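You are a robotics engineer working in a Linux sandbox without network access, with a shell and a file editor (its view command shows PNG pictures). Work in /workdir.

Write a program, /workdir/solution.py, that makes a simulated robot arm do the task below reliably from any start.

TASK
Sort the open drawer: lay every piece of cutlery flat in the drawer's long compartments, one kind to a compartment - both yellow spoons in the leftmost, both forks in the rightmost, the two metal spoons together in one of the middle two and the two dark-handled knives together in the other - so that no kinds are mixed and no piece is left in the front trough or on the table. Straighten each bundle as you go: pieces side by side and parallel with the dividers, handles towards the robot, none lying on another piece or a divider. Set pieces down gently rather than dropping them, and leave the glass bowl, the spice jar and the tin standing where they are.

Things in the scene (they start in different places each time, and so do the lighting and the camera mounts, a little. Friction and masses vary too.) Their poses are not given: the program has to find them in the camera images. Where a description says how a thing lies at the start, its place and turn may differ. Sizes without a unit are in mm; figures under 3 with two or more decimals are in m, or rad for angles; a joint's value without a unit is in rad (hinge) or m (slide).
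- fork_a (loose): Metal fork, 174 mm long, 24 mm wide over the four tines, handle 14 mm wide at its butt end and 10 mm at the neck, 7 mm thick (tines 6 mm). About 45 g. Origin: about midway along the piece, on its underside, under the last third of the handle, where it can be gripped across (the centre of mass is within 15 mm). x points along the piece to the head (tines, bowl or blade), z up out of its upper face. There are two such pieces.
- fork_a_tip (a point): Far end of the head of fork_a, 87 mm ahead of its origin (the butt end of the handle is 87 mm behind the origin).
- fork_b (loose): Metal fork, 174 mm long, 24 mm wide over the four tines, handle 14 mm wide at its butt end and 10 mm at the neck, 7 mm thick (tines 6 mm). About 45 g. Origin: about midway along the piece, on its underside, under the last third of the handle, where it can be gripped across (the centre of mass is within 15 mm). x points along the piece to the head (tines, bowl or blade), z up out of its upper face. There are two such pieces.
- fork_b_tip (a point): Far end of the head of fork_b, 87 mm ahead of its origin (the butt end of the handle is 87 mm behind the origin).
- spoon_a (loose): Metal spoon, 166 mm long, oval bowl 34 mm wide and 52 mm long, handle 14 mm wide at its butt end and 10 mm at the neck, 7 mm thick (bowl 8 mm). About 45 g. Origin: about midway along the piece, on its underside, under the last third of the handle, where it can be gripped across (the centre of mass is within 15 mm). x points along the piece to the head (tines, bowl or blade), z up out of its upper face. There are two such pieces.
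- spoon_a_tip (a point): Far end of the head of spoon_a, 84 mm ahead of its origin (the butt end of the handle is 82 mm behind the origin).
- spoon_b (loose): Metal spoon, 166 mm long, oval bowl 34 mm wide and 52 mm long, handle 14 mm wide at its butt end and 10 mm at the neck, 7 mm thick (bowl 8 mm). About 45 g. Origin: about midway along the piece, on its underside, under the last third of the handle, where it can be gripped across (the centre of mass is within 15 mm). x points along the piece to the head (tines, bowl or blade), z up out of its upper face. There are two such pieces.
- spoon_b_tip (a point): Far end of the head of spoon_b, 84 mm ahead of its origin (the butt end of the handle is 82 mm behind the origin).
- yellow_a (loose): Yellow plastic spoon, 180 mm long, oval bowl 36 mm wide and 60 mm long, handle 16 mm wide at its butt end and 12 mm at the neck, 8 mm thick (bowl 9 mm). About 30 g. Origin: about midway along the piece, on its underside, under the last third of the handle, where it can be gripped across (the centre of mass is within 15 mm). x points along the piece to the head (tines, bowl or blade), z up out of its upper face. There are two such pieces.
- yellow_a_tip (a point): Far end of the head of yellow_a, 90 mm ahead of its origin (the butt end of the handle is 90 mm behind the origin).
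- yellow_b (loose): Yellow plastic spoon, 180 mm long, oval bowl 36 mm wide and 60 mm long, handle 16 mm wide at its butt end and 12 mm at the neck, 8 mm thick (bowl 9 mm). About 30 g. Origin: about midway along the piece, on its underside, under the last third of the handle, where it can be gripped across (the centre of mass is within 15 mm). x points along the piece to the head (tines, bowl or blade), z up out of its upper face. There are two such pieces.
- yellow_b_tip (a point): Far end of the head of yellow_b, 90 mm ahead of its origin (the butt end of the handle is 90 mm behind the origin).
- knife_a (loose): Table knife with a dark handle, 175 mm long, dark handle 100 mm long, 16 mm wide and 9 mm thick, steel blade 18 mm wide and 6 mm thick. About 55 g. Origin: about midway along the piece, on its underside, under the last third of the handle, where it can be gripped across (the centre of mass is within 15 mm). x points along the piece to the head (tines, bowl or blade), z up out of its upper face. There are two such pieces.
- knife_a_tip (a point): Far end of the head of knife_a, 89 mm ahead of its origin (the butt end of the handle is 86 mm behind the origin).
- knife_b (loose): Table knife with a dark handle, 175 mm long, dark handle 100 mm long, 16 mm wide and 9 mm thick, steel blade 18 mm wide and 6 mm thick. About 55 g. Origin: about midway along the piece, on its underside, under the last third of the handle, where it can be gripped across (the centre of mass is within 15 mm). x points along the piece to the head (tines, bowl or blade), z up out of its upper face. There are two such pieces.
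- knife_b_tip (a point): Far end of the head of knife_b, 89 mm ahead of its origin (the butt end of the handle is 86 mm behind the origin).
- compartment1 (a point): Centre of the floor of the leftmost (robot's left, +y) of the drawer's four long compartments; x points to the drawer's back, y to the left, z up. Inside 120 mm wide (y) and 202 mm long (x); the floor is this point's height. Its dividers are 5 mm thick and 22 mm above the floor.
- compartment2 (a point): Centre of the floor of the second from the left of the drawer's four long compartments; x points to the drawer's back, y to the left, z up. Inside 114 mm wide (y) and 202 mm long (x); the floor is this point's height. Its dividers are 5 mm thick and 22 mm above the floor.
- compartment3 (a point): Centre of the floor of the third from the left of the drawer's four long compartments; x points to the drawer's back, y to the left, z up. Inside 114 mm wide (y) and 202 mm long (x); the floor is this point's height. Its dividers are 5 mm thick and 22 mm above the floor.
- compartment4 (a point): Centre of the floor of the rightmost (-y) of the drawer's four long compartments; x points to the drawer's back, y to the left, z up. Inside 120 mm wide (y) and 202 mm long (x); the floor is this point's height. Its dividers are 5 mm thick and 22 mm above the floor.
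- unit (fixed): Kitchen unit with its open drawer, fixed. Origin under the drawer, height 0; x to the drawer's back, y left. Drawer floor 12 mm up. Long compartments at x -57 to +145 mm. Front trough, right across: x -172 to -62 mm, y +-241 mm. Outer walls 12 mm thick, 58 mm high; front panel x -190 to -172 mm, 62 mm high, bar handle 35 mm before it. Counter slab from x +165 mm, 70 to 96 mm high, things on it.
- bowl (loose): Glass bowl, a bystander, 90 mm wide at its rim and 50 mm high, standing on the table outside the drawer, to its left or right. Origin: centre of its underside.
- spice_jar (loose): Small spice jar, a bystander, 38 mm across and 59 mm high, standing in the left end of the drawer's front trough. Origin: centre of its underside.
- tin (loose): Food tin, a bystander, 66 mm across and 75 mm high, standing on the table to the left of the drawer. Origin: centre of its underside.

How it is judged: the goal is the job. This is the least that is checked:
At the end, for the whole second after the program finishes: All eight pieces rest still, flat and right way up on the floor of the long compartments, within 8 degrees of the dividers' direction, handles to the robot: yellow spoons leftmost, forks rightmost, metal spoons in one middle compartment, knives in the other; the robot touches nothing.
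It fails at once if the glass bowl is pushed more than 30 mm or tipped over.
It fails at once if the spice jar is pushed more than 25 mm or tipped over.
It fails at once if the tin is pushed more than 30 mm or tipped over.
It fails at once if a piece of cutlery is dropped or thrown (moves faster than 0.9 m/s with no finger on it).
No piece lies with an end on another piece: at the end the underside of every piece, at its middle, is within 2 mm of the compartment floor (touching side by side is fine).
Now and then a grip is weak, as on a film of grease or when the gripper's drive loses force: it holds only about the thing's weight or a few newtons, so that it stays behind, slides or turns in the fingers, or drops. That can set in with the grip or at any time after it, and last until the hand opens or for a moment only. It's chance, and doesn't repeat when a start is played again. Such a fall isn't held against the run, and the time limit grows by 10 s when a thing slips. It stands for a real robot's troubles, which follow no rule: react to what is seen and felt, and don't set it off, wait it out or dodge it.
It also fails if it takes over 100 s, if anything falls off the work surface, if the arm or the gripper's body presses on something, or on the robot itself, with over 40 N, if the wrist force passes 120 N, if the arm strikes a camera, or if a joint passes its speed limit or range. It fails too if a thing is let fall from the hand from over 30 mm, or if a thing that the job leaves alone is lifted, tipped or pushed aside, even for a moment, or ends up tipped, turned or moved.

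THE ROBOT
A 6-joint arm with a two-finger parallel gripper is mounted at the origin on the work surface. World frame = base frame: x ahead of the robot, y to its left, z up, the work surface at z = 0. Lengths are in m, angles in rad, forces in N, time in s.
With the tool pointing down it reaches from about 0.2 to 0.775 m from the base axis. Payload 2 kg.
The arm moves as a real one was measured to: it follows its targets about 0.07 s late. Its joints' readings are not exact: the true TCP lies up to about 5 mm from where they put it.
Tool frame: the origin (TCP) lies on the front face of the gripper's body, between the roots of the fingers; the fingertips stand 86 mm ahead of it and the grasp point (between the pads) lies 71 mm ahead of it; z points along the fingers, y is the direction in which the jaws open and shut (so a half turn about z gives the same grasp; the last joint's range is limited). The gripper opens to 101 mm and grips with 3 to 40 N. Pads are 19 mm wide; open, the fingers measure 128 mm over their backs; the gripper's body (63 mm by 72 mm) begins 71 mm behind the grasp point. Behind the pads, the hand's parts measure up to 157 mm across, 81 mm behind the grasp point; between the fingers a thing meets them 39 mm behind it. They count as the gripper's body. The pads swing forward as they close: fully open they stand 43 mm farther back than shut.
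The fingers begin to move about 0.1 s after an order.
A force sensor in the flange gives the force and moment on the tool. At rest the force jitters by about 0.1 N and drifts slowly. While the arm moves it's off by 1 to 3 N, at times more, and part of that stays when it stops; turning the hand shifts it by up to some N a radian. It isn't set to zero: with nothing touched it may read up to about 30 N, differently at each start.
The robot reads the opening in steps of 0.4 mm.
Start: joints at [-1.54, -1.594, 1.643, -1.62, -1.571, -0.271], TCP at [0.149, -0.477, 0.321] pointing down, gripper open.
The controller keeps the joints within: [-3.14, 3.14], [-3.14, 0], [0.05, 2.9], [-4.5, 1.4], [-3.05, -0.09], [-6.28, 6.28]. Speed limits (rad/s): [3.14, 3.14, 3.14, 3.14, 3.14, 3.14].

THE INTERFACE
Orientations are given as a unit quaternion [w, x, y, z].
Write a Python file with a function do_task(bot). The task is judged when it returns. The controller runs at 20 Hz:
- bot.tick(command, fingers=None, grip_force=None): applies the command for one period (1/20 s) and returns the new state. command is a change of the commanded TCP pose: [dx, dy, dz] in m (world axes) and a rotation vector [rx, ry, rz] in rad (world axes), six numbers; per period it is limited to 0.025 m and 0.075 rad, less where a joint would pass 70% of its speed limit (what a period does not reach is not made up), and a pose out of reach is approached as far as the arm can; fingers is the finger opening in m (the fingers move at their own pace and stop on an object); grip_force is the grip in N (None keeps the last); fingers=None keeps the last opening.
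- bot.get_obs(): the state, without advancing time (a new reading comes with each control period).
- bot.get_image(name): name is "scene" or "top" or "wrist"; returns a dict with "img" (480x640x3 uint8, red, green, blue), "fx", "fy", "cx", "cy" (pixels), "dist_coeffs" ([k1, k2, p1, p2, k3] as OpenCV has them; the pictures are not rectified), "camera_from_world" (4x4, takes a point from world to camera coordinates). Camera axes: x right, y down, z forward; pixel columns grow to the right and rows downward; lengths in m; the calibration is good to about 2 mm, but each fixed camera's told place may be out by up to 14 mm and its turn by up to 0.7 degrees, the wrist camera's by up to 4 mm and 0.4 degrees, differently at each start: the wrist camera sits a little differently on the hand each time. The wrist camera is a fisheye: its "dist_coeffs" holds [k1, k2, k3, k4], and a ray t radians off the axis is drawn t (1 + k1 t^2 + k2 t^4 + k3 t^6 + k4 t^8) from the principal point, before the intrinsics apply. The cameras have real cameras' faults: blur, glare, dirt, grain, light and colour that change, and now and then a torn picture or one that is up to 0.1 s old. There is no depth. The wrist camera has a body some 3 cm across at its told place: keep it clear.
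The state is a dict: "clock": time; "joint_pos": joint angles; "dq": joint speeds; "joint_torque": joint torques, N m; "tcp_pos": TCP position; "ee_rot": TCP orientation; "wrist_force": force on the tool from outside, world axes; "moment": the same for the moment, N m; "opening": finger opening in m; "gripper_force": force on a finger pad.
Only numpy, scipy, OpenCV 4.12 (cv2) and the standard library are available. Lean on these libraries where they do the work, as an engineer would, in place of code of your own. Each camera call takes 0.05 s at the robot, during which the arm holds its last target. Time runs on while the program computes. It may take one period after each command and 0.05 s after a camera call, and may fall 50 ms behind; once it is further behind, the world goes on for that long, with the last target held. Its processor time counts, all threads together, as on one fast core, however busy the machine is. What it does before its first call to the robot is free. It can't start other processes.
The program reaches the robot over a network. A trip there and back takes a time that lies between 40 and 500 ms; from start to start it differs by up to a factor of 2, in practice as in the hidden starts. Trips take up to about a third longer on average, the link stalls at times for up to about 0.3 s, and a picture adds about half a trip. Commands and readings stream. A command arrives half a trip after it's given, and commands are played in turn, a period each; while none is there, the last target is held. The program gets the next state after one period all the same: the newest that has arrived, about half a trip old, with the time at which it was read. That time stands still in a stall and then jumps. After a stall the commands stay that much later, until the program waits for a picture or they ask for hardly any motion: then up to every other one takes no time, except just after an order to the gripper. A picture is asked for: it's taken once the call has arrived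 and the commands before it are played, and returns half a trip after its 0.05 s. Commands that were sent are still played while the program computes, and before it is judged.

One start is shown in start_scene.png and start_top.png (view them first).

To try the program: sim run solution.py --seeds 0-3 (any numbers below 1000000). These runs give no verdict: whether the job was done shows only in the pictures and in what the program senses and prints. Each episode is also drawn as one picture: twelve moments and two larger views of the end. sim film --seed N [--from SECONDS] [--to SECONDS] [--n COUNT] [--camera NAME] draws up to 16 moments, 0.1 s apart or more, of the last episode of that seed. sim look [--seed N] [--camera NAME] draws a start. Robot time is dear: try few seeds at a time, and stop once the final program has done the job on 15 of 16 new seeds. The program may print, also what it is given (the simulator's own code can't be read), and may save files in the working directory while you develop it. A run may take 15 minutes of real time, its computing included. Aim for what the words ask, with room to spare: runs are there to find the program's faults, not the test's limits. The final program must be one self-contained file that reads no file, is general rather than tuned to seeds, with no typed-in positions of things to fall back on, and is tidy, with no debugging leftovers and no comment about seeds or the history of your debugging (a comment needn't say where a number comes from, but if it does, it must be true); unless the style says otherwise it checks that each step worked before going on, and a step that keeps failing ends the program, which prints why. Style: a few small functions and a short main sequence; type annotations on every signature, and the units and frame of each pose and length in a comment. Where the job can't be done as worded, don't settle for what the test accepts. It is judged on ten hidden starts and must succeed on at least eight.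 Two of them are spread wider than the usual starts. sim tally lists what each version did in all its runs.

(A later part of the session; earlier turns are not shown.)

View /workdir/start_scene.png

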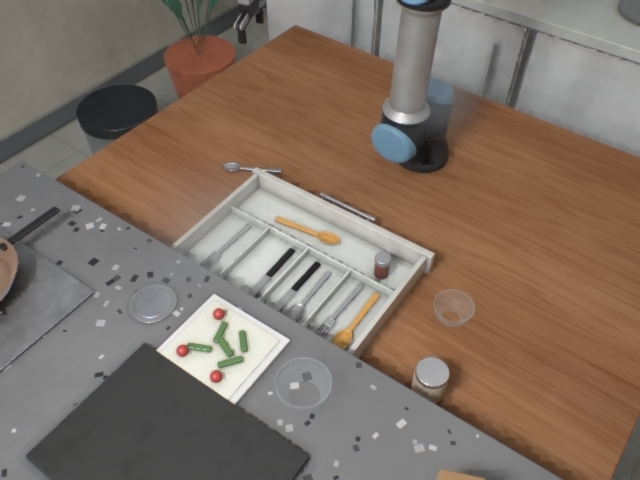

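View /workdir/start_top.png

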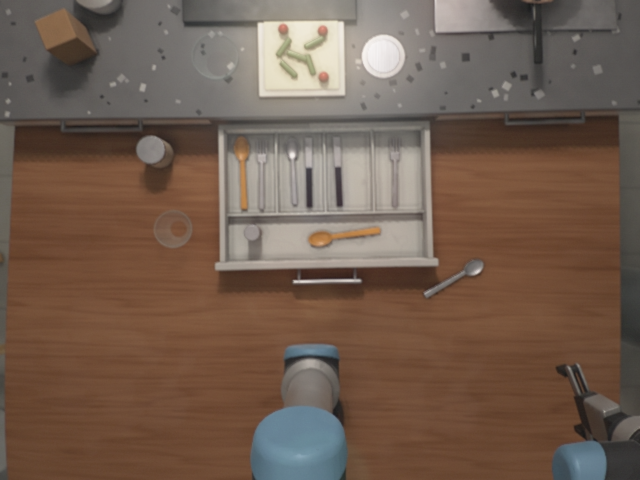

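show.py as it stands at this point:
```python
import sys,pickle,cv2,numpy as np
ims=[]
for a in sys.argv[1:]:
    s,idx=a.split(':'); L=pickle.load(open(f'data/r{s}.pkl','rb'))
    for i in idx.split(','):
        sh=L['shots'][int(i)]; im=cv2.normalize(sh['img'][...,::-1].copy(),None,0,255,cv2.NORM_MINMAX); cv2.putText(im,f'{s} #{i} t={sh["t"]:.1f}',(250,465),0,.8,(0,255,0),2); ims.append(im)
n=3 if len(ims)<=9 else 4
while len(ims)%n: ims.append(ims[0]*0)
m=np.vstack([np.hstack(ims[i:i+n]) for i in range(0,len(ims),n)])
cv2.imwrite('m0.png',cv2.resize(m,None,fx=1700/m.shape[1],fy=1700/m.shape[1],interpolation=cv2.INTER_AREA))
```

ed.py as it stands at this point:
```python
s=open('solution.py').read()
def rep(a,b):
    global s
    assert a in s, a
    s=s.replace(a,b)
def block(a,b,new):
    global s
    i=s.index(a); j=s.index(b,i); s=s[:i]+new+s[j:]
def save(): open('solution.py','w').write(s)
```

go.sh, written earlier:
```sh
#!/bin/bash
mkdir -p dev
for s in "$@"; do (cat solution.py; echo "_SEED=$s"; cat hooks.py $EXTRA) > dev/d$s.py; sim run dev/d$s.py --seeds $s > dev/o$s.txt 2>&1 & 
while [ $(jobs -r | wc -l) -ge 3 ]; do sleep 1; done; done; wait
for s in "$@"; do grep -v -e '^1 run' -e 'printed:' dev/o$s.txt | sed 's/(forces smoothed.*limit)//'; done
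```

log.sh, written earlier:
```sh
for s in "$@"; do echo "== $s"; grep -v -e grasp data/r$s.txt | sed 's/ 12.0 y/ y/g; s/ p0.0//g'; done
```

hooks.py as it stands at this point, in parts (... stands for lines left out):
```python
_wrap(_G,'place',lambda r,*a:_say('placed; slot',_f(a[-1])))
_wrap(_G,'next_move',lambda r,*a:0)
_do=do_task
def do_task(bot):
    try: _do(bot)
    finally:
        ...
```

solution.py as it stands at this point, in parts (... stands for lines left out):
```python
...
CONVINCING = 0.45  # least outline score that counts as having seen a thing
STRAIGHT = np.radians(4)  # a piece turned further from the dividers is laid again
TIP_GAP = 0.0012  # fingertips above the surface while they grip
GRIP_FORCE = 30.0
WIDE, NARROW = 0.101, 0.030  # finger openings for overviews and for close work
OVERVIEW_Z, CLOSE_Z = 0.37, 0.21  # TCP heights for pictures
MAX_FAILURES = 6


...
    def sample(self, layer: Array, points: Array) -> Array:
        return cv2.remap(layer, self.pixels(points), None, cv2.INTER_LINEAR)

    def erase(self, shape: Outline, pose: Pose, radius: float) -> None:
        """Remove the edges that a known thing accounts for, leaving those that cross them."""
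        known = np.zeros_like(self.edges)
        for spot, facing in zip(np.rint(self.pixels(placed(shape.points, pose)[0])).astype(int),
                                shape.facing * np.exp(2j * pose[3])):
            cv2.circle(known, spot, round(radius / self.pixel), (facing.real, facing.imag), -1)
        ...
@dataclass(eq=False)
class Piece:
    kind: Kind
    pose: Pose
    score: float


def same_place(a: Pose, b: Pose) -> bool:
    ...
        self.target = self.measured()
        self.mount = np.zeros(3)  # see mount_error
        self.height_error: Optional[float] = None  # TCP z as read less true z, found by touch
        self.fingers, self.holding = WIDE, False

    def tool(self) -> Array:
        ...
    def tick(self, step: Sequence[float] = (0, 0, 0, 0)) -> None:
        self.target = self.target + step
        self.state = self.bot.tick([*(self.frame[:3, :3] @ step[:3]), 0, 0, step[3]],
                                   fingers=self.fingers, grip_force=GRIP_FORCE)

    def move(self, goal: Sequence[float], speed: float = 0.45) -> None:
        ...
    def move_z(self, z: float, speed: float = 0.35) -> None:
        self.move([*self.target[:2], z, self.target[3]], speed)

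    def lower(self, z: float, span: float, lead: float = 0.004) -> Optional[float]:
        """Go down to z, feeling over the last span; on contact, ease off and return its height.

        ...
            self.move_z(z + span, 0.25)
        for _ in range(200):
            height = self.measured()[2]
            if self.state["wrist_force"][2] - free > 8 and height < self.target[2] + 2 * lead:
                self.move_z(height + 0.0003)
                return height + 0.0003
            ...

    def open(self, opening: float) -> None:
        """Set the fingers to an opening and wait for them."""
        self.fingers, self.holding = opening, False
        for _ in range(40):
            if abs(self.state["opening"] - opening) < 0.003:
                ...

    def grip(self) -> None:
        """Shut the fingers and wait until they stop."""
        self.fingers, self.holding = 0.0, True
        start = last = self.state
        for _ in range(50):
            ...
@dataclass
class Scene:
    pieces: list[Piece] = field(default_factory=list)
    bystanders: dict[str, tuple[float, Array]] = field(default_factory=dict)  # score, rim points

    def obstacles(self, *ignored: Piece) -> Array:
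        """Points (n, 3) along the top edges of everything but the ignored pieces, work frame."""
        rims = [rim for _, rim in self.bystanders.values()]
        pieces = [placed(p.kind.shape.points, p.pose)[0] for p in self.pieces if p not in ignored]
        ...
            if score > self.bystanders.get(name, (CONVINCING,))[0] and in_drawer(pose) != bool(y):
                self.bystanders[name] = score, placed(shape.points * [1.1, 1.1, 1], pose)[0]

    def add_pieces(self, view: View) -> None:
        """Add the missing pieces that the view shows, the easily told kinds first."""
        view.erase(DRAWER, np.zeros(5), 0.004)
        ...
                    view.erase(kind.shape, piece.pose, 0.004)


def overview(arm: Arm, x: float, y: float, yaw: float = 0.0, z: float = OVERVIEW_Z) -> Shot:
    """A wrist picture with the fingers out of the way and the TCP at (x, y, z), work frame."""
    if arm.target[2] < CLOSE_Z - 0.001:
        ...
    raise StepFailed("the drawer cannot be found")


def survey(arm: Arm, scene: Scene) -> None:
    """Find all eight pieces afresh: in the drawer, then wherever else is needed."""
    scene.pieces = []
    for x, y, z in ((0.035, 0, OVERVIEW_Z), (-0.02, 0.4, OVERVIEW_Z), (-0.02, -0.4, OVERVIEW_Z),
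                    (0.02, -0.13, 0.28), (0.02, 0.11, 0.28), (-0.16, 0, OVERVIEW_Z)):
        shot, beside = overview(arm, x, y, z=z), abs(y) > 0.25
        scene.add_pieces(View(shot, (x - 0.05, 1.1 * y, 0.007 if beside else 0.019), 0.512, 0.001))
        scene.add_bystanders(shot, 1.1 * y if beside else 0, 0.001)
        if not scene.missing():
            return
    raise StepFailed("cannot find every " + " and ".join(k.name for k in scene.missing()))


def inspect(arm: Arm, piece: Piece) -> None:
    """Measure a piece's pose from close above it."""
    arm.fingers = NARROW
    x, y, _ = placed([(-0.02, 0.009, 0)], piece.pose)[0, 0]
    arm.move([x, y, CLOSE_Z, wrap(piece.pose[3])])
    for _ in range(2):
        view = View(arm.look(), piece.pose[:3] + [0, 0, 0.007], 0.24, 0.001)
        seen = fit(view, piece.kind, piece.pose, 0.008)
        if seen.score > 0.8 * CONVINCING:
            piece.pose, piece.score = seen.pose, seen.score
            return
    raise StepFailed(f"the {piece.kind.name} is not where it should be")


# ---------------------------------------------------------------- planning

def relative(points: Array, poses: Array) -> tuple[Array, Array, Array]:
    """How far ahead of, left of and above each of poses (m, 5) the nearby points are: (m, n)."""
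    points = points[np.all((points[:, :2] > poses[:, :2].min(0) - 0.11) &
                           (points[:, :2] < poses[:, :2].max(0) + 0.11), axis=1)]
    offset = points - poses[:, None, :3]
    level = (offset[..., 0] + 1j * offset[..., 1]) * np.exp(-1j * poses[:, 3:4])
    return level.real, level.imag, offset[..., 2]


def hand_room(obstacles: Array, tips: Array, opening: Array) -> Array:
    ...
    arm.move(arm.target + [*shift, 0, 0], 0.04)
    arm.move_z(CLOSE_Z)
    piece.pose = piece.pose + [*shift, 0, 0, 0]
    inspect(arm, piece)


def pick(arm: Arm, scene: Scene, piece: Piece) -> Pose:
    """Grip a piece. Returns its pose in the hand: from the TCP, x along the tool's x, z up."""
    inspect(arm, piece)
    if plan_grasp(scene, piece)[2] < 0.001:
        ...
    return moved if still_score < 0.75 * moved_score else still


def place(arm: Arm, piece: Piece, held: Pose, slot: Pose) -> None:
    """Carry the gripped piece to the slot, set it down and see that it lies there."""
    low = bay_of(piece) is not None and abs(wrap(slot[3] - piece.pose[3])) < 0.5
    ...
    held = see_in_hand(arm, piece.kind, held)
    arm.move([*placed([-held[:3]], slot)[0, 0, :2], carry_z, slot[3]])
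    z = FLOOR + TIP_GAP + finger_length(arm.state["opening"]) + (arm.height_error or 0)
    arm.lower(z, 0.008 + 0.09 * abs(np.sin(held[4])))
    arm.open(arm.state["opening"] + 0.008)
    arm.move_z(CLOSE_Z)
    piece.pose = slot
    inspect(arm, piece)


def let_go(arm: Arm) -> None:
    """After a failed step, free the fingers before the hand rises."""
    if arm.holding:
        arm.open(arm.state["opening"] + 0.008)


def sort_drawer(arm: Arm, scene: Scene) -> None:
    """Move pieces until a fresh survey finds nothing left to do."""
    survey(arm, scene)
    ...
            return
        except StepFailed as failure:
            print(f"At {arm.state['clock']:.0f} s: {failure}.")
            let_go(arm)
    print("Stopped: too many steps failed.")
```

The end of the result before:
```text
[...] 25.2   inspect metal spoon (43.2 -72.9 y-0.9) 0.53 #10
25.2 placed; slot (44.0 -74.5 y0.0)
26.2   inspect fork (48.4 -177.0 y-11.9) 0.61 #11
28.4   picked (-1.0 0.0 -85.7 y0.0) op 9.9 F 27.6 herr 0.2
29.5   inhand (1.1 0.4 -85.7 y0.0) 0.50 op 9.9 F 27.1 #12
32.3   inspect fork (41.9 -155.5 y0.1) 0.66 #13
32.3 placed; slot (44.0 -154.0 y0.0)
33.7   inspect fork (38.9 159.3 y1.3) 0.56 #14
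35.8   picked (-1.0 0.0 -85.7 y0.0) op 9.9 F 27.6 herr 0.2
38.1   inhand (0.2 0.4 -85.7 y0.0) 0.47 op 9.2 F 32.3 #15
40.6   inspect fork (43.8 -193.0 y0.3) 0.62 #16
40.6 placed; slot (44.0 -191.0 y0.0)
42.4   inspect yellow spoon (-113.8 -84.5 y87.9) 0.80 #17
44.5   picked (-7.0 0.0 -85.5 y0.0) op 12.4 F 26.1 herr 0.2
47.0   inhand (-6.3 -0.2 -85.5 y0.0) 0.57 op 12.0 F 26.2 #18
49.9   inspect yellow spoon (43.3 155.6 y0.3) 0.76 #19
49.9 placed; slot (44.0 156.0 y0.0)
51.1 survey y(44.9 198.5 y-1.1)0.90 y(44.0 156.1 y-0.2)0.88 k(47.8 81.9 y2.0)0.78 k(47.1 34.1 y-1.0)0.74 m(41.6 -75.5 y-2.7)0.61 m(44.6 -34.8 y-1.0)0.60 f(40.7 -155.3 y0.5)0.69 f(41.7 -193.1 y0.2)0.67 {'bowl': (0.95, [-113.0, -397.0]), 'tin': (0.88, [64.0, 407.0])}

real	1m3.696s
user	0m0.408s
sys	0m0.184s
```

```bash
cd /workdir; python3 show.py 0:10,11,16,17,21 16:13,22 26:5,20; python3 -c "
import pickle,numpy as np
np.set_printoptions(precision=4,suppress=True,linewidth=160)
T=np.array(pickle.load(open('data/r0.pkl','rb'))['ticks'])
for a,b in((23.4,25.4),(42.5,44)): print(T[(T[:,0]>a)&(T[:,0]<b)][:,[0,3,5,7,8,9,10,11,13]])"
```

View /workdir/m0.png

```text
[[ 23.6      0.1472   0.1472   0.0141  27.1893   3.1529  15.2789 -27.9606  -0.013 ]
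 [ 23.6583   0.1472   0.1472   0.0141  27.1893   3.1194  15.1436 -28.05    -0.0164]
 [ 23.7      0.1472   0.1472   0.0141  27.1896   3.1627  15.0418 -27.7794  -0.0158]
 [ 23.75     0.1452   0.1472   0.0141  27.1895   2.8263  15.2227 -28.1101  -0.0191]
 [ 23.8      0.141    0.1472   0.0141  27.1894   3.1863  15.0761 -27.9906  -0.0155]
 [ 23.85     0.1347   0.1472   0.0141  27.1895   3.1909  15.1497 -28.1276  -0.007 ]
 [ 23.9      0.1264   0.1467   0.0141  27.1914   3.3917  15.171  -27.6192  -0.0192]
 [ 23.95     0.118    0.1444   0.0141  27.1915   4.0508  14.6684 -27.5818  -0.0327]
 [ 24.0083   0.1118   0.1392   0.0141  27.1925   3.2239  14.3796 -27.0528  -0.0285]
 [ 24.0583   0.1076   0.1324   0.0141  27.1924   3.1036  14.4156 -28.4606  -0.0343]
 [ 24.0583   0.1055   0.1324   0.0141  27.1924   3.1036  14.4156 -28.4606  -0.0343]
 [ 24.0583   0.1055   0.1324   0.0141  27.1924   3.1036  14.4156 -28.4606  -0.0343]
 [ 24.0583   0.1055   0.1324   0.0141  27.1924   3.1036  14.4156 -28.4606  -0.0343]
 [ 24.0583   0.1055   0.1324   0.0141  27.1924   3.1036  14.4156 -28.4606  -0.0343]
 [ 24.3      0.1055   0.1114   0.0141  27.1872   4.1247  13.8972 -27.8062  -0.0489]
 [ 24.3583   0.1055   0.1116   0.0155   5.3462   3.9332  13.9059 -27.5641  -0.058 ]
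 [ 24.4      0.1055   0.1116   0.0159   4.5281   3.7152  13.7725 -26.5576  -0.012 ]
 [ 24.4583   0.1055   0.1093   0.0155   3.8067   2.8168  13.6957 -27.7384  -0.0451]
 [ 24.5      0.1053   0.107    0.0134  32.5125   2.9001  14.0998 -28.8408  -0.0162]
 [ 24.55     0.1033   0.1056   0.0134  32.5122   3.3917  15.0089 -28.3745  -0.0009]
 [ 24.6      0.1016   0.1054   0.0134  32.5139   3.4688  15.2434 -27.5942  -0.0291]
 [ 24.6583   0.1014   0.1054   0.0134  32.5142   3.3329  15.4215 -27.4893  -0.0282]
 [ 24.7083   0.1014   0.1052   0.0134  32.5165   2.9571  14.9784 -27.0478  -0.0189]
 [ 24.7583   0.1012   0.1041   0.0134  32.5756   2.5686  15.0305 -27.4404  -0.0005]
 [ 24.8      0.1001   0.1027   0.0134  32.6634   3.1493  15.268  -26.7233  -0.0014]
 [ 24.8583   0.0987   0.1018   0.0134  33.6045   2.4073  15.0464 -18.793    0.5522]
 [ 24.9083   0.0998   0.1018   0.0134  33.4348   1.7152  14.9886 -20.312    0.5117]
 [ 24.9583   0.101    0.1017   0.0134  33.8583   0.9636  15.216  -16.8245   0.7434]
 [ 25.0083   0.1021   0.1015   0.0134  35.3789  -1.0286  15.1577  -4.1878   1.422 ]
 [ 25.05     0.1021   0.1013   0.0134  36.5596  -2.1469  15.7534   4.8379   1.8983]
 [ 25.0917   0.1021   0.1014   0.0134  35.1437   1.4112  14.975   -7.3876   0.7009]
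 [ 25.15     0.1021   0.1018   0.0134  33.2486   4.4095  13.8082 -22.75    -0.2405]
 [ 25.2      0.1021   0.102    0.0134  32.71     3.3278  14.2951 -27.1212   0.0658]
 [ 25.2583   0.1021   0.1023   0.0134  32.6756   3.4324  14.0994 -27.277    0.0194]
 [ 25.3083   0.1021   0.1022   0.0173   0.       3.29    14.2881 -27.6379  -0.0195]
 [ 25.3583   0.1021   0.1022   0.0212   0.       3.3268  14.4117 -28.0792  -0.0166]]
[[ 42.55     0.1817   0.1875   0.0109  30.9859   3.1739  13.9673 -27.7498  -0.0358]
 [ 42.5917   0.1759   0.1875   0.0109  30.9859   3.605   13.8479 -27.9668  -0.0284]
 [ 42.65     0.1681   0.187    0.0109  30.9876   3.807   13.6511 -27.3326  -0.0036]
 [ 42.7      0.1583   0.185    0.0109  30.9879   4.4675  14.1901 -26.9957  -0.0399]
 [ 42.7417   0.1467   0.1818   0.0109  30.9884   4.149   13.9502 -26.5113  -0.0552]
 [ 42.8      0.135    0.175    0.0109  30.9881   3.7485  15.065  -26.2309  -0.0171]
 [ 42.85     0.1253   0.167    0.0109  30.9879   4.1287  14.8952 -26.7063  -0.0353]
 [ 42.9      0.1175   0.1571   0.0109  30.9878   3.7709  15.5079 -27.8925  -0.0474]
 [ 42.95     0.1116   0.1457   0.0109  30.9866   3.6642  15.3564 -27.9697  -0.041 ]
 [ 43.       0.1077   0.1344   0.0109  30.9843   3.8523  14.701  -27.4041  -0.0183]
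 [ 43.0417   0.1058   0.1262   0.0109  30.9837   3.6478  14.8388 -27.9006  -0.0162]
 [ 43.1      0.1058   0.117    0.0109  30.9838   3.7892  13.9218 -28.1181  -0.0298]
 [ 43.1333   0.1058   0.113    0.0109  30.9839   3.5419  14.517  -28.8208  -0.0417]
 [ 43.2      0.1058   0.1076   0.0109  30.9839   3.5599  15.1769 -28.4778  -0.0329]
 [ 43.25     0.1038   0.1059   0.0109  30.9837   3.5545  14.671  -27.984   -0.0218]
 [ 43.3      0.1019   0.1055   0.0109  30.9855   3.7751  14.6    -27.1347  -0.0466]
 [ 43.3417   0.1015   0.1056   0.0109  30.9857   3.478   14.83   -27.4299  -0.0429]
 [ 43.3833   0.1015   0.1055   0.0109  30.9872   3.5996  15.3858 -27.0275  -0.037 ]
 [ 43.4417   0.1015   0.104    0.0109  30.9869   3.2639  14.2809 -27.3973  -0.0235]
 [ 43.4917   0.1      0.1025   0.0109  32.6896   1.1043  14.3028 -13.1738   0.7635]
 [ 43.5417   0.1009   0.1025   0.0109  32.7346   0.6992  14.4532 -13.8672   0.8144]
 [ 43.5917   0.1019   0.1026   0.0109  32.6396   0.6168  14.5569 -14.7421   0.7744]
 [ 43.65     0.1028   0.1023   0.0109  33.9503  -1.5387  14.3991  -3.5596   1.4635]
 [ 43.7      0.1028   0.1024   0.0109  33.6295  -0.6622  14.5868  -6.7069   1.1403]
 [ 43.75     0.1028   0.1026   0.0109  31.9421   4.066   14.9603 -20.1583  -0.4995]
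 [ 43.7917   0.1028   0.1027   0.0109  31.2462   3.7254  14.4201 -25.6281  -0.151 ]
 [ 43.85     0.1028   0.1029   0.0109  31.0116   3.3869  14.4638 -27.6495  -0.0403]
 [ 43.875    0.1028   0.1029   0.0109  31.0111   3.6622  14.2452 -27.6962  -0.0372]
 [ 43.875    0.1028   0.1029   0.0109  31.0111   3.6622  14.2452 -27.6962  -0.0372]
 [ 43.875    0.1028   0.1029   0.0109  31.0111   3.6622  14.2452 -27.6962  -0.0372]]
```

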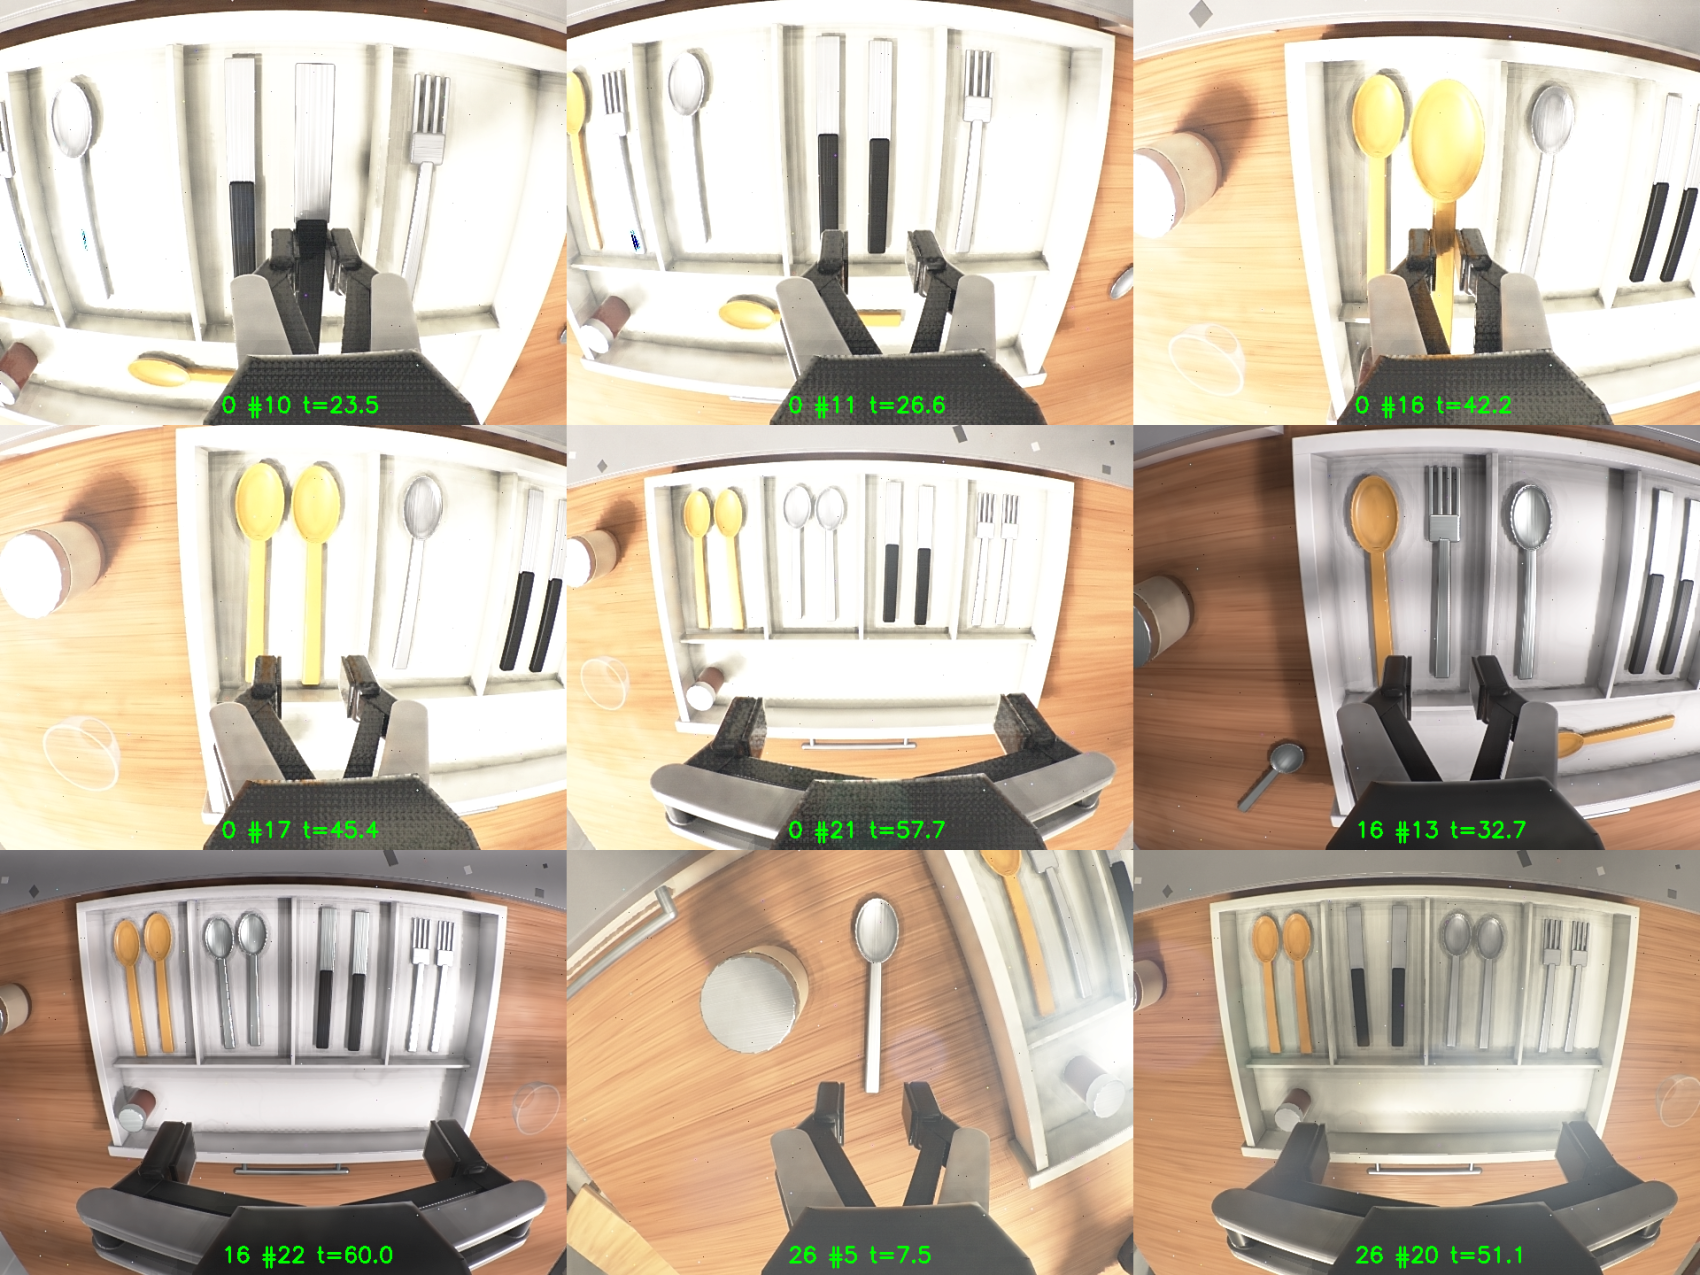

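```bash
cd /workdir; python3 -c "
import pickle,numpy as np
np.set_printoptions(precision=4,suppress=True,linewidth=160)
T=np.array(pickle.load(open('data/r26.pkl','rb'))['ticks'])
for a,b in((10.6,11.4),): print(T[(T[:,0]>a)&(T[:,0]<b)][:,[0,3,5,7,8,9,10,11,13]])"
python3 - <<'E'
from ed import *
rep("""    pose: Pose
    score: float
""","""    pose: Pose
    score: float
    inspected: bool = False  # whether the pose was measured from close by
""")
rep("GRIP_FORCE = 30.0","FIRM, LIGHT = 30.0, 3.0  # grip forces")
rep("self.fingers, self.holding = WIDE, False","self.fingers, self.force = WIDE, FIRM")
rep("grip_force=GRIP_FORCE","grip_force=self.force")
rep("self.fingers, self.holding = opening, False","self.fingers, self.force = opening, FIRM")
rep("self.fingers, self.holding = 0.0, True","self.fingers = 0.0")
block("def let_go","def sort_drawer","")
rep("            let_go(arm)\n","")
rep("""  # score, rim points
""","""  # score, rim points
    doubted: list[Piece] = field(default_factory=list)  # sightings that led to a failed step
    moves: int = 0
""")
block("    def add_pieces(","def overview(",'''    def add_pieces(self, view: View, known: list[Piece]) -> None:
        """Add the missing pieces that the view shows: where last seen, or else anywhere."""
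        view.erase(DRAWER, np.zeros(5), 0.004)
        for piece in self.pieces:
            view.erase(piece.kind.shape, piece.pose, 0.004)
        for old in known:
            if old.kind in self.missing():
                new = fit(view, old.kind, old.pose, 0.006)
                if np.all(abs(new.pose - old.pose)[:4] < [0.005, 0.0055, 0.005, 0.05]):
                    new.pose, new.inspected = (old if old.inspected else new).pose, old.inspected
                    self.accept(view, new, 0.85 * CONVINCING)
        for kind in self.missing():
            for piece in sorted(candidates(view, kind), key=lambda p: -p.score):
                piece.score = view.likeness(kind, piece.pose)[0]
                self.accept(view, piece, CONVINCING)

    def accept(self, view: View, piece: Piece, least: float) -> None:
        """Add a sighting if it scores well enough, which takes more if it misled before."""
        doubt = any(d.kind is piece.kind and same_place(d.pose, piece.pose) for d in self.doubted)
        if piece.kind in self.missing() and piece.score > least + 0.12 * doubt:
            self.pieces.append(piece)
            view.erase(piece.kind.shape, piece.pose, 0.004)


''')
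block("def survey(","# ---------------------------------------------------------------- planning",'''def survey(arm: Arm, scene: Scene) -> None:
    """Find all eight pieces: from above the drawer, then from further places until none is missing."""
    known, scene.pieces = scene.pieces, []
    side = min(known, key=lambda p: -abs(p.pose[1])).pose[1] if known else 1.0
    for x, y, z in ((0.035, 0, OVERVIEW_Z), (-0.02, 0.4, OVERVIEW_Z), (0.01, 0.12, 0.28),
                    (0.01, -0.12, 0.28), (-0.02, -0.4, OVERVIEW_Z), (-0.18, 0, OVERVIEW_Z)):
        if z < OVERVIEW_Z and not known and len(scene.pieces) == 7:
            continue
        y *= np.sign(side)
        shot, beside = overview(arm, x, y, z=z), abs(y) > 0.25
        view = View(shot, (x - 0.05, 1.1 * y, 0.007 if beside else 0.019), 0.512, 0.001)
        scene.add_pieces(view, known)
        scene.add_bystanders(shot, 1.1 * y if beside else 0, 0.001)
        if not scene.missing():
            return
    scene.doubted = []
    raise StepFailed("cannot find every " + " and ".join(k.name for k in scene.missing()))


def inspect(arm: Arm, scene: Scene, piece: Piece) -> None:
    """Measure the poses of a piece and its neighbours from close above it."""
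    arm.fingers = NARROW
    x, y, _ = placed([(-0.015, 0.009, 0)], piece.pose)[0, 0]
    arm.move([x, y, CLOSE_Z, wrap(piece.pose[3])])
    near = [p for p in scene.pieces if np.linalg.norm((p.pose - piece.pose)[:2]) < 0.055]
    for _ in range(2):
        view = View(arm.look(), piece.pose[:3] + [0, 0, 0.007], 0.24, 0.001)
        sightings = {p: fit(view, p.kind, p.pose, 0.008) for p in near}
        if sightings[piece].score > 0.85 * CONVINCING:
            for p, seen in sightings.items():
                if p is piece or seen.score > CONVINCING:
                    p.pose, p.score, p.inspected = seen.pose, seen.score, True
            return
    raise StepFailed(f"the {piece.kind.name} is not where it should be")


''')
rep("inspect(arm, piece)","inspect(arm, scene, piece)")
block("def sort_drawer","def do_task",'''def transfer(arm: Arm, scene: Scene, piece: Piece, slot: Pose) -> None:
    scene.moves += 1
    if scene.moves > MAX_MOVES:
        raise StepFailed("the pieces do not stay as they are laid")
    try:
        place(arm, scene, piece, pick(arm, scene, piece), slot)
    except StepFailed:
        scene.doubted.append(piece)
        raise


def sort_drawer(arm: Arm, scene: Scene) -> None:
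    """Move pieces until a fresh survey finds nothing left to do."""
    survey(arm, scene)
    while next_move(scene, arm.target):
        while move := next_move(scene, arm.target):
            transfer(arm, scene, *move)
        survey(arm, scene)


''')
rep("MAX_FAILURES = 6","MAX_FAILURES, MAX_MOVES = 7, 16")
rep("def place(arm: Arm, piece","def place(arm: Arm, scene: Scene, piece")
rep("""    arm.lower(z, 0.008 + 0.09 * abs(np.sin(held[4])))
""","""    touch = arm.lower(z, 0.016 + 0.09 * abs(np.sin(held[4])), 0.0035)
    if touch is not None and touch > z + 0.005:
        arm.force = LIGHT  # one end is down first: let the piece pivot flat between the pads
        arm.lower(z, 0.1, 0.002, 15)
""")
rep("""    def lower(self, z: float, span: float, lead: float = 0.004) -> Optional[float]:""","""    def lower(self, z: float, span: float, lead: float = 0.004, limit: float = 8) -> Optional[float]:""")
rep("- free > 8 and","- free > limit and")
save()
E
cat > awk1.py <<'E'
# deliberately lay pieces in awkward places first, gently
_AW={3:[(KNIFE,(.044,-.104,.012,0,0))], 4:[(KNIFE,(.044,-.10,.034,.6,0))], 5:[(FORK,(.044,-.10,.034,-.25,0))],
     7:[(YELLOW,(-.075,-.12,.034,1.2,0))], 8:[(SPOON,(.044,-.05,.024,.2,0))]}[_SEED]
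_sd=sort_drawer
def sort_drawer(arm,scene):
    if _AW:
        survey(arm,scene)
    while _AW:
        k,slot=_AW.pop(0); p=[q for q in scene.pieces if q.kind is k and in_drawer(q.pose)]; p=max(p,key=lambda q:q.pose[1]*(-1 if k is YELLOW else 1))
        pick(arm,scene,p); arm.move_z(.16); arm.move([slot[0],slot[1]+(.012 if slot[2]<.02 else 0),.16,slot[3]]); arm.lower(slot[2]+.086,.005)
        if slot[2]<.02:
            arm.move_z(.036+.085); arm.move([slot[0],slot[1],.036+.085,slot[3]])
        arm.open(.025); arm.move_z(CLOSE_Z); _say('AWKWARD')
    _sd(arm,scene)
E
sed -i 's/lambda r,a,p,\*x:_say(.  inspect/lambda r,a,sc,p,*x:_say('"'"'  inspect/' hooks.py
EXTRA=awk1.py ./go.sh 3 4 5 ; bash log.sh 3 4 5 | cut -c1-330
```

```text
[[ 10.6583   0.0859   0.0863   0.0099  27.3674   9.9115  -4.0277  -6.5922  -0.4217]
 [ 10.7083   0.0859   0.0863   0.0099  27.5938   9.2933  -4.2934  -5.0978  -0.3181]
 [ 10.75     0.0859   0.0863   0.0099  27.5926   9.1249  -4.2697  -5.4945  -0.3307]
 [ 10.8      0.0859   0.0863   0.0099  27.5915   9.5302  -4.1697  -5.2552  -0.3382]
 [ 10.8583   0.0878   0.0861   0.0113   8.6466   9.9351  -4.1687  -9.7876  -0.4441]
 [ 10.9083   0.0916   0.086    0.0116   3.7934   9.4818  -4.5062  -8.5152  -0.4572]
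 [ 10.9583   0.0972   0.0861   0.0116   3.1843   9.5694  -4.3588 -10.0355  -0.4736]
 [ 11.0083   0.1048   0.0875   0.0116   2.8902   9.0415  -3.6639  -9.7889  -0.448 ]
 [ 11.0583   0.1142   0.0907   0.0116   2.0191   9.9793  -4.0837 -10.813   -0.4501]
 [ 11.1083   0.1255   0.0959   0.0042   0.       9.9944  -4.8899 -10.9003  -0.4625]
 [ 11.1583   0.1368   0.1029   0.       0.      10.9674  -3.8242 -11.2119  -0.4778]
 [ 11.2083   0.1481   0.1119   0.       0.       9.0161  -4.3592 -11.7283  -0.4763]
 [ 11.2583   0.1594   0.1226  -0.       0.       8.6172  -4.1387 -10.4275  -0.4797]
 [ 11.3083   0.1689   0.134   -0.       0.       9.3549  -5.3086 -10.3448  -0.5007]
 [ 11.3583   0.1764   0.1454  -0.       0.       9.6755  -6.5232 -10.0438  -0.4975]]
seed 3: ran (80.26 s, 8.25 s of it while the program computed)
  peaks : {'wrist_N': 19.94, 'joint_speed': 0.56}
    At 33 s: the fork is not in the fingers.
    At 55 s: the knife is hemmed in.
    At 60 s: the knife is hemmed in.
    At 64 s: the knife is hemmed in.
    At 69 s: the knife is hemmed in.
    At 74 s: the knife is hemmed in.
    At 79 s: the knife is hemmed in.
    Stopped: too many steps failed.
seed 3 drawn, picture: /workdir/pics/film_18_3.png
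seed 4: ran (84.21 s, 6.18 s of it while the program computed)
  peaks : {'wrist_N': 18.05, 'joint_speed': 0.59}
    At 23 s: the knife is not where it should be.
    At 46 s: the fork is not in the fingers.
    The drawer is sorted.
seed 4 drawn, picture: /workdir/pics/film_20_4.png
seed 5: ran (77.43 s, 5.64 s of it while the program computed)
  peaks : {'wrist_N': 18.76, 'joint_speed': 0.61}
    At 21 s: the knife is not in the fingers.
    At 45 s: the fork is not in the fingers.
    The drawer is sorted.
seed 5 drawn, picture: /workdir/pics/film_19_5.png
== 3
8.8 survey y(45.4 197.4 y-0.8)0.84 y(-122.2 -2.2 y82.8)0.81 k(41.9 82.7 y-0.9)0.83 k(37.9 158.6 y2.1)0.82 m(40.0 -37.4 y3.5)0.71 f(45.8 37.3 y-1.3)0.69 f(37.2 -180.2 y-12.1)0.65 m(-143.1 -374.7 0.0 y-58.6)0.81 {'jar': (0.62, [-114.0, 218.0]), 'tin': (0.92, [82.0, 373.0]), 'bowl': (0.69, [-127.0, 385.0])}
11.1   inspect knife (37.3 158.3 y1.9) 0.75 #6
13.7 contact 7.1 above goal
14.4   picked (2.0 0.0 -85.2 y0.0) op 14.1 F 27.6 herr 0.1
17.7 AWKWARD
21.1 survey y(46.1 197.0 y-0.2)0.84 y(-122.7 -2.1 y82.6)0.80 k(42.0 82.8 y-0.9)0.83 m(40.0 -37.4 y3.5)0.71 f(45.7 37.3 y-1.5)0.68 f(37.2 -180.2 y-12.1)0.63 k(45.0 -97.2 y-1.1)0.74 m(-143.0 -374.8 0.0 y-58.6)0.81 {'jar': (0.62, [-114.0, 218.0]), 'tin': (0.92, [82.0, 373.0]), 'bowl': (0.69, [-127.0, 385.0])}
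22.5   inspect fork (39.2 -178.5 y-12.8) 0.66 #9
24.6   picked (-1.0 0.0 -85.7 y0.0) op 9.9 F 27.5 herr 0.1
25.8   inhand (-1.3 0.4 -85.7 y0.0) 0.56 op 9.9 F 27.0 #10
28.9   inspect fork (44.2 -156.6 y-0.3) 0.62 #11
28.9 placed; slot (44.0 -154.0 y0.0)
30.0   inspect fork (46.4 37.5 y-1.3) 0.55 #12
32.3   picked (-1.0 0.0 -85.7 y0.0) op 11.6 F 3.2 herr 0.1
32.7 FAIL the fork is not in the fingers -0.0
36.2 survey y(46.1 197.0 y-0.2)0.82 y(-122.6 -2.3 y82.6)0.79 k(41.8 82.7 y-0.9)0.82 m(40.0 -37.4 y3.5)0.70 f(46.4 37.5 y-1.3)0.59 f(44.2 -156.6 y-0.3)0.66 k(45.0 -97.2 y-1.2)0.74 m(-143.1 -374.7 0.0 y-58.6)0.81 {'jar': (0.62, [-114.0, 218.0]), 'tin': (0.92, [82.0, 373.0]), 'bowl': (0.69, [-127.0, 385.0])}
38.2   inspect yellow spoon (-122.1 -4.5 y82.2) 0.86 #15
40.3   picked (-7.0 0.0 -85.5 y0.0) op 12.4 F 25.9 herr 0.1
42.7   inhand (-5.7 0.2 -85.5 y0.0) 0.54 op 12.0 F 26.2 #16
45.9   inspect yellow spoon (43.0 154.8 y-0.4) 0.77 #17
45.9 placed; slot (44.0 155.0 y0.0)
46.8   inspect fork (46.2 38.7 y-1.4) 0.51 #18
49.0   picked (-1.0 0.0 -85.7 y0.0) op 9.9 F 27.3 herr 0.1
50.8   inhand (-0.9 0.3 -85.7 y0.0) 0.54 op 9.9 F 26.9 #19
53.7   inspect fork (43.9 -191.3 y-0.6) 0.56 #20
53.7 placed; slot (44.0 -192.0 y0.0)
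54.7   inspect knife (46.1 -97.2 y-1.3) 0.73 #21
54.7 FAIL the knife is hemmed in 0.030005
58.0 survey y(46.2 197.1 y-0.1)0.84 y(43.0 154.8 y-0.4)0.86 k(41.5 82.5 y-0.6)0.83 m(40.1 -37.4 y3.4)0.71 f(43.9 -191.3 y-0.6)0.72 f(43.9 -153.3 y-0.5)0.68 k(46.1 -97.2 y-1.3)0.74 m(-142.9 -374.8 0.0 y-58.4)0.81 {'jar': (0.62, [-114.0, 218.0]), 'tin': (0.92, [82.0, 373.0]), 'bowl': (0.69, [-127.0, 385.0])}
59.6   inspect knife (46.2 -97.2 y-1.4) 0.71 #24
59.6 FAIL the knife is hemmed in 0.030005
62.8 survey y(46.2 197.1 y-0.1)0.84 y(43.0 154.8 y-0.4)0.86 k(41.5 82.5 y-0.6)0.83 m(40.1 -37.4 y3.4)0.71 f(43.9 -191.3 y-0.6)0.73 f(43.9 -153.3 y-0.5)0.68 k(46.2 -97.2 y-1.4)0.74 m(-143.0 -374.8 0.0 y-58.5)0.81 {'jar': (0.62, [-114.0, 218.0]), 'tin': (0.92, [82.0, 373.0]), 'bowl': (0.69, [-127.0, 385.0])}
64.3   inspect knife (46.2 -97.2 y-1.4) 0.71 #27
64.3 FAIL the knife is hemmed in 0.030005
67.7 survey y(46.2 197.1 y-0.1)0.84 y(43.0 154.8 y-0.4)0.86 k(41.5 82.5 y-0.6)0.83 m(40.1 -37.4 y3.4)0.72 f(43.9 -191.3 y-0.6)0.72 f(43.9 -153.3 y-0.5)0.68 k(46.2 -97.2 y-1.4)0.73 m(-143.1 -374.7 0.0 y-58.6)0.81 {'jar': (0.62, [-114.0, 218.0]), 'tin': (0.92, [82.0, 373.0]), 'bowl': (0.69, [-127.0, 385.0])}
69.2   inspect knife (46.2 -97.2 y-1.4) 0.72 #30
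69.2 FAIL the knife is hemmed in 0.030005
72.4 survey y(46.2 197.1 y-0.1)0.84 y(43.0 154.8 y-0.4)0.86 k(41.5 82.5 y-0.6)0.83 m(40.1 -37.4 y3.4)0.71 f(43.9 -191.3 y-0.6)0.73 f(43.9 -153.3 y-0.5)0.68 k(46.2 -97.2 y-1.4)0.74 m(-143.1 -374.8 0.0 y-58.6)0.81 {'jar': (0.62, [-114.0, 218.0]), 'tin': (0.92, [82.0, 373.0]), 'bowl': (0.69, [-127.0, 385.0])}
74.0   inspect knife (46.2 -97.2 y-1.3) 0.70 #33
74.0 FAIL the knife is hemmed in 0.030005
77.2 survey y(46.2 197.1 y-0.1)0.84 y(43.0 154.8 y-0.4)0.86 k(41.5 82.5 y-0.6)0.83 m(40.1 -37.3 y3.4)0.71 f(43.9 -191.3 y-0.6)0.73 f(43.9 -153.3 y-0.5)0.67 k(46.2 -97.2 y-1.3)0.74 m(-143.1 -374.8 0.0 y-58.6)0.81 {'jar': (0.62, [-114.0, 218.0]), 'tin': (0.92, [82.0, 373.0]), 'bowl': (0.69, [-127.0, 385.0])}
78.8   inspect knife (46.2 -97.2 y-1.3) 0.71 #36
78.8 FAIL the knife is hemmed in 0.030005
== 4
9.0 survey y(47.9 201.5 y-0.3)0.83 y(-119.1 -89.3 y92.5)0.80 k(42.0 84.4 y0.6)0.83 k(42.9 36.3 y2.6)0.79 m(48.3 -33.5 y0.0)0.76 f(43.8 -181.3 y-11.4)0.74 f(44.7 157.8 y-3.3)0.63 m(-11.0 -389.9 0.0 y-166.9)0.59 {'tin': (0.88, [51.0, 384.0]), 'bowl': (0.83, [-125.0, 360.0])}
11.2   inspect knife (42.0 84.6 y0.2) 0.74 #6
13.9 contact 7.2 above goal
14.6   picked (2.0 0.0 -85.2 y0.0) op 14.1 F 27.7 herr 0.2
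17.4 AWKWARD
20.9 survey y(47.5 200.2 y0.3)0.84 y(-119.1 -89.3 y92.5)0.81 k(43.1 36.3 y2.2)0.79 m(48.3 -33.5 y0.1)0.60 f(43.3 -181.3 y-11.4)0.74 f(44.3 157.8 y-2.8)0.54 k(41.0 -89.2 25.3 y28.3 p-9.7)0.68 m(-11.0 -389.8 0.0 y-166.9)0.58 {'tin': (0.88, [51.0, 384.0]), 'bowl': (0.83, [-125.0, 360.0])}
22.9 FAIL the knife is not where it should be 0.030005
26.5 survey y(47.7 201.6 y-0.2)0.83 y(-119.1 -89.2 y92.4)0.80 k(43.1 36.3 y2.2)0.80 m(48.3 -33.5 y0.1)0.57 f(43.6 -181.3 y-11.4)0.73 f(45.0 157.8 y-3.0)0.64 k(33.7 -77.4 y17.6)0.80 m(-11.0 -389.8 0.0 y-166.9)0.58 {'tin': (0.88, [51.0, 384.0]), 'bowl': (0.83, [-125.0, 360.0])}
27.9   inspect fork (44.3 -178.7 y-12.0) 0.58 #13
30.2   picked (-1.0 0.0 -85.7 y0.0) op 9.9 F 27.5 herr 0.2
31.3   inhand (0.1 -0.1 -85.7 y0.0) 0.54 op 9.9 F 27.1 #14
34.4   inspect fork (42.8 -152.8 y0.7) 0.54 #15
34.4 placed; slot (44.0 -154.0 y0.0)
35.4   inspect knife (34.6 -77.0 y17.7) 0.79 #16
37.6   picked (2.0 0.0 -85.2 y0.0) op 14.5 F 27.3 herr 0.2
39.3   inhand (1.9 -0.3 -85.2 y0.0) 0.50 op 14.5 F 26.9 #17
42.6   inspect knife (45.0 78.4 y0.7) 0.76 #18
42.6 placed; slot (44.0 77.5 y0.0)
43.5   inspect fork (44.6 159.9 y-2.4) 0.62 #19
46.0   picked (-1.0 0.0 -85.7 y0.0) op 12.0 F 1.6 herr 0.2
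46.3 FAIL the fork is not in the fingers 0.0
50.1 survey y(48.6 201.2 y0.1)0.83 y(-119.1 -89.3 y92.5)0.80 k(43.0 36.3 y2.2)0.80 m(48.9 -32.2 y-1.1)0.76 f(42.8 -152.8 y0.7)0.66 f(44.6 159.9 y-2.4)0.60 k(45.0 78.4 y0.7)0.81 m(-11.0 -389.8 0.0 y-166.9)0.58 {'tin': (0.88, [51.0, 384.0]), 'bowl': (0.83, [-125.0, 360.0])}
52.9   inspect metal spoon (-8.3 -390.3 0.0 y-167.2) 0.70 #22
55.2   picked (-7.0 0.0 -85.7 y0.0) op 9.9 F 27.7 herr 0.2
58.6   inhand (-6.9 -0.1 -85.7 y0.0) 0.57 op 9.9 F 27.2 #23
62.0   inspect metal spoon (43.2 -72.4 y0.2) 0.72 #24
62.0 placed; slot (44.0 -72.5 y0.0)
63.3   inspect fork (44.8 161.3 y-2.7) 0.63 #25
65.6   picked (-1.0 0.0 -85.7 y0.0) op 9.9 F 27.6 herr 0.2
67.8   inhand (0.1 -0.2 -85.7 y0.0) 0.54 op 9.2 F 32.5 #26
71.0   inspect fork (42.9 -189.0 y0.3) 0.55 #27
71.0 placed; slot (44.0 -188.0 y0.0)
72.9   inspect yellow spoon (-117.8 -89.4 y92.8) 0.78 #28
75.2   picked (-7.0 0.0 -85.5 y0.0) op 12.4 F 26.0 herr 0.2
77.7   inhand (-5.9 0.5 -85.5 y0.0) 0.57 op 12.0 F 26.2 #29
81.2   inspect yellow spoon (43.0 159.7 y0.1) 0.83 #30
81.2 placed; slot (44.0 160.0 y0.0)
82.5 survey y(48.7 201.2 y-0.0)0.82 y(43.0 159.7 y0.1)0.83 k(43.0 36.3 y2.2)0.79 m(49.3 -32.5 y-1.0)0.75 f(42.9 -153.4 y1.5)0.66 f(42.9 -189.0 y0.3)0.64 k(45.0 78.4 y0.7)0.80 m(43.2 -72.4 y0.2)0.74 {'tin': (0.88, [51.0, 384.0]), 'bowl': (0.83, [-125.0, 360.0])}
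== 5
6.1 survey y(39.0 204.8 y-1.7)0.87 y(-114.0 -126.4 y79.5)0.80 k(43.9 152.8 y2.6)0.80 k(42.9 86.0 y-2.1)0.76 m(44.6 -40.1 y1.1)0.67 f(37.4 -179.2 y-16.2)0.82 f(44.4 36.0 y-2.6)0.67 m(-150.9 342.7 0.0 y-35.5)0.69 {'bowl': (0.85, [-121.0, -355.0]), 'jar': (0.7, [-116.0, 203.0]), 'tin': (0.88, [82.0, 350.0])}
7.9   inspect fork (44.4 36.9 y-2.5) 0.73 #5
10.4 contact 7.1 above goal
11.1   picked (-1.0 0.0 -85.7 y0.0) op 9.9 F 27.5 herr 0.1
13.6 AWKWARD
17.0 survey y(39.0 204.8 y-1.7)0.86 y(-114.0 -126.4 y79.6)0.80 k(43.9 152.8 y2.6)0.80 k(42.2 86.5 y-2.2)0.76 m(44.6 -40.0 y1.1)0.67 f(37.4 -179.2 y-16.2)0.82 f(42.8 -81.2 y0.8)0.75 m(-150.9 342.7 0.0 y-35.5)0.69 {'bowl': (0.85, [-121.0, -355.0]), 'jar': (0.71, [-116.0, 203.0]), 'tin': (0.88, [82.0, 350.0])}
18.4   inspect knife (43.8 152.4 y1.1) 0.75 #8
20.4   picked (2.0 0.0 -85.2 y0.0) op 14.1 F 27.9 herr 0.1
20.8 FAIL the knife is not in the fingers 0.0
24.4 survey y(38.7 205.1 y-1.6)0.86 y(-114.5 -126.5 y78.9)0.70 k(43.8 152.4 y1.1)0.79 k(42.2 86.5 y-2.2)0.76 m(44.6 -39.8 y0.6)0.64 f(37.4 -179.2 y-16.2)0.81 f(42.8 -81.1 y0.7)0.76 m(-150.9 342.6 0.0 y-35.5)0.69 {'bowl': (0.85, [-121.0, -355.0]), 'jar': (0.73, [-116.0, 203.0]), 'tin': (0.88, [82.0, 350.0])}
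25.8   inspect knife (43.7 151.9 y1.1) 0.75 #11
27.8   picked (2.0 0.0 -85.2 y0.0) op 14.1 F 27.8 herr 0.1
29.2   inhand (1.8 -0.2 -85.2 y0.0) 0.54 op 14.1 F 27.4 #12
32.0   inspect knife (44.0 43.1 y-1.2) 0.73 #13
32.0 placed; slot (44.0 44.5 y0.0)
33.7   inspect yellow spoon (-111.7 -126.7 y80.0) 0.87 #14
35.8   picked (-7.0 0.0 -85.5 y0.0) op 12.0 F 26.3 herr 0.1
38.4   inhand (-5.9 0.2 -85.5 y0.0) 0.55 op 12.0 F 26.1 #15
41.4   inspect yellow spoon (43.5 161.1 y-0.4) 0.79 #16
41.4 placed; slot (44.0 162.0 y0.0)
42.8   inspect fork (38.2 -182.7 y-16.5) 0.73 #17
45.1   picked (-1.0 0.0 -85.7 y0.0) op 11.6 F 3.7 herr 0.1
45.5 FAIL the fork is not in the fingers -0.0
49.0 survey y(38.7 205.2 y-1.7)0.86 y(43.5 161.1 y-0.4)0.82 k(44.0 43.1 y-1.2)0.77 k(43.0 86.6 y-2.2)0.76 m(44.6 -40.0 y1.2)0.68 f(38.2 -182.7 y-16.5)0.78 f(42.8 -81.2 y0.6)0.73 m(-150.9 342.7 0.0 y-35.6)0.68 {'bowl': (0.85, [-121.0, -355.0]), 'jar': (0.74, [-116.0, 203.0]), 'tin': (0.88, [82.0, 350.0])}
51.1   inspect fork (36.7 -186.0 y-16.4) 0.72 #20
53.2   picked (-1.0 0.0 -85.7 y0.0) op 9.9 F 27.6 herr 0.1
54.3   inhand (1.0 0.0 -85.7 y0.0) 0.48 op 9.9 F 27.2 #21
57.4   inspect fork (42.1 -157.5 y0.4) 0.71 #22
57.4 placed; slot (44.0 -154.0 y0.0)
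58.2   inspect fork (44.1 -84.1 y1.0) 0.68 #23
60.3   picked (-1.0 0.0 -85.7 y0.0) op 9.9 F 27.5 herr 0.1
61.7   inhand (-0.0 -0.3 -85.7 y0.0) 0.53 op 9.9 F 27.0 #24
64.6   inspect fork (42.9 -196.3 y0.2) 0.66 #25
64.6 placed; slot (44.0 -193.0 y0.0)
66.6   inspect metal spoon (-150.9 342.3 0.0 y-35.2) 0.72 #26
68.7   picked (-7.0 0.0 -85.7 y0.0) op 9.9 F 27.0 herr 0.1
71.6   inhand (-7.6 -0.2 -85.7 y0.0) 0.47 op 9.9 F 26.5 #27
74.6   inspect metal spoon (43.5 -77.0 y1.2) 0.57 #28
74.6 placed; slot (44.0 -74.5 y0.0)
75.7 survey y(38.7 205.2 y-1.7)0.86 y(43.5 161.1 y-0.4)0.81 k(44.0 43.1 y-1.2)0.77 k(43.0 86.6 y-2.2)0.76 m(42.7 -35.6 y0.8)0.65 f(42.7 -157.7 y0.6)0.74 f(42.9 -196.3 y0.2)0.69 m(43.5 -77.0 y1.2)0.64 {'bowl': (0.85, [-121.0, -355.0]), 'jar': (0.74, [-116.0, 203.0]), 'tin': (0.88, [82.0, 350.0])}
```

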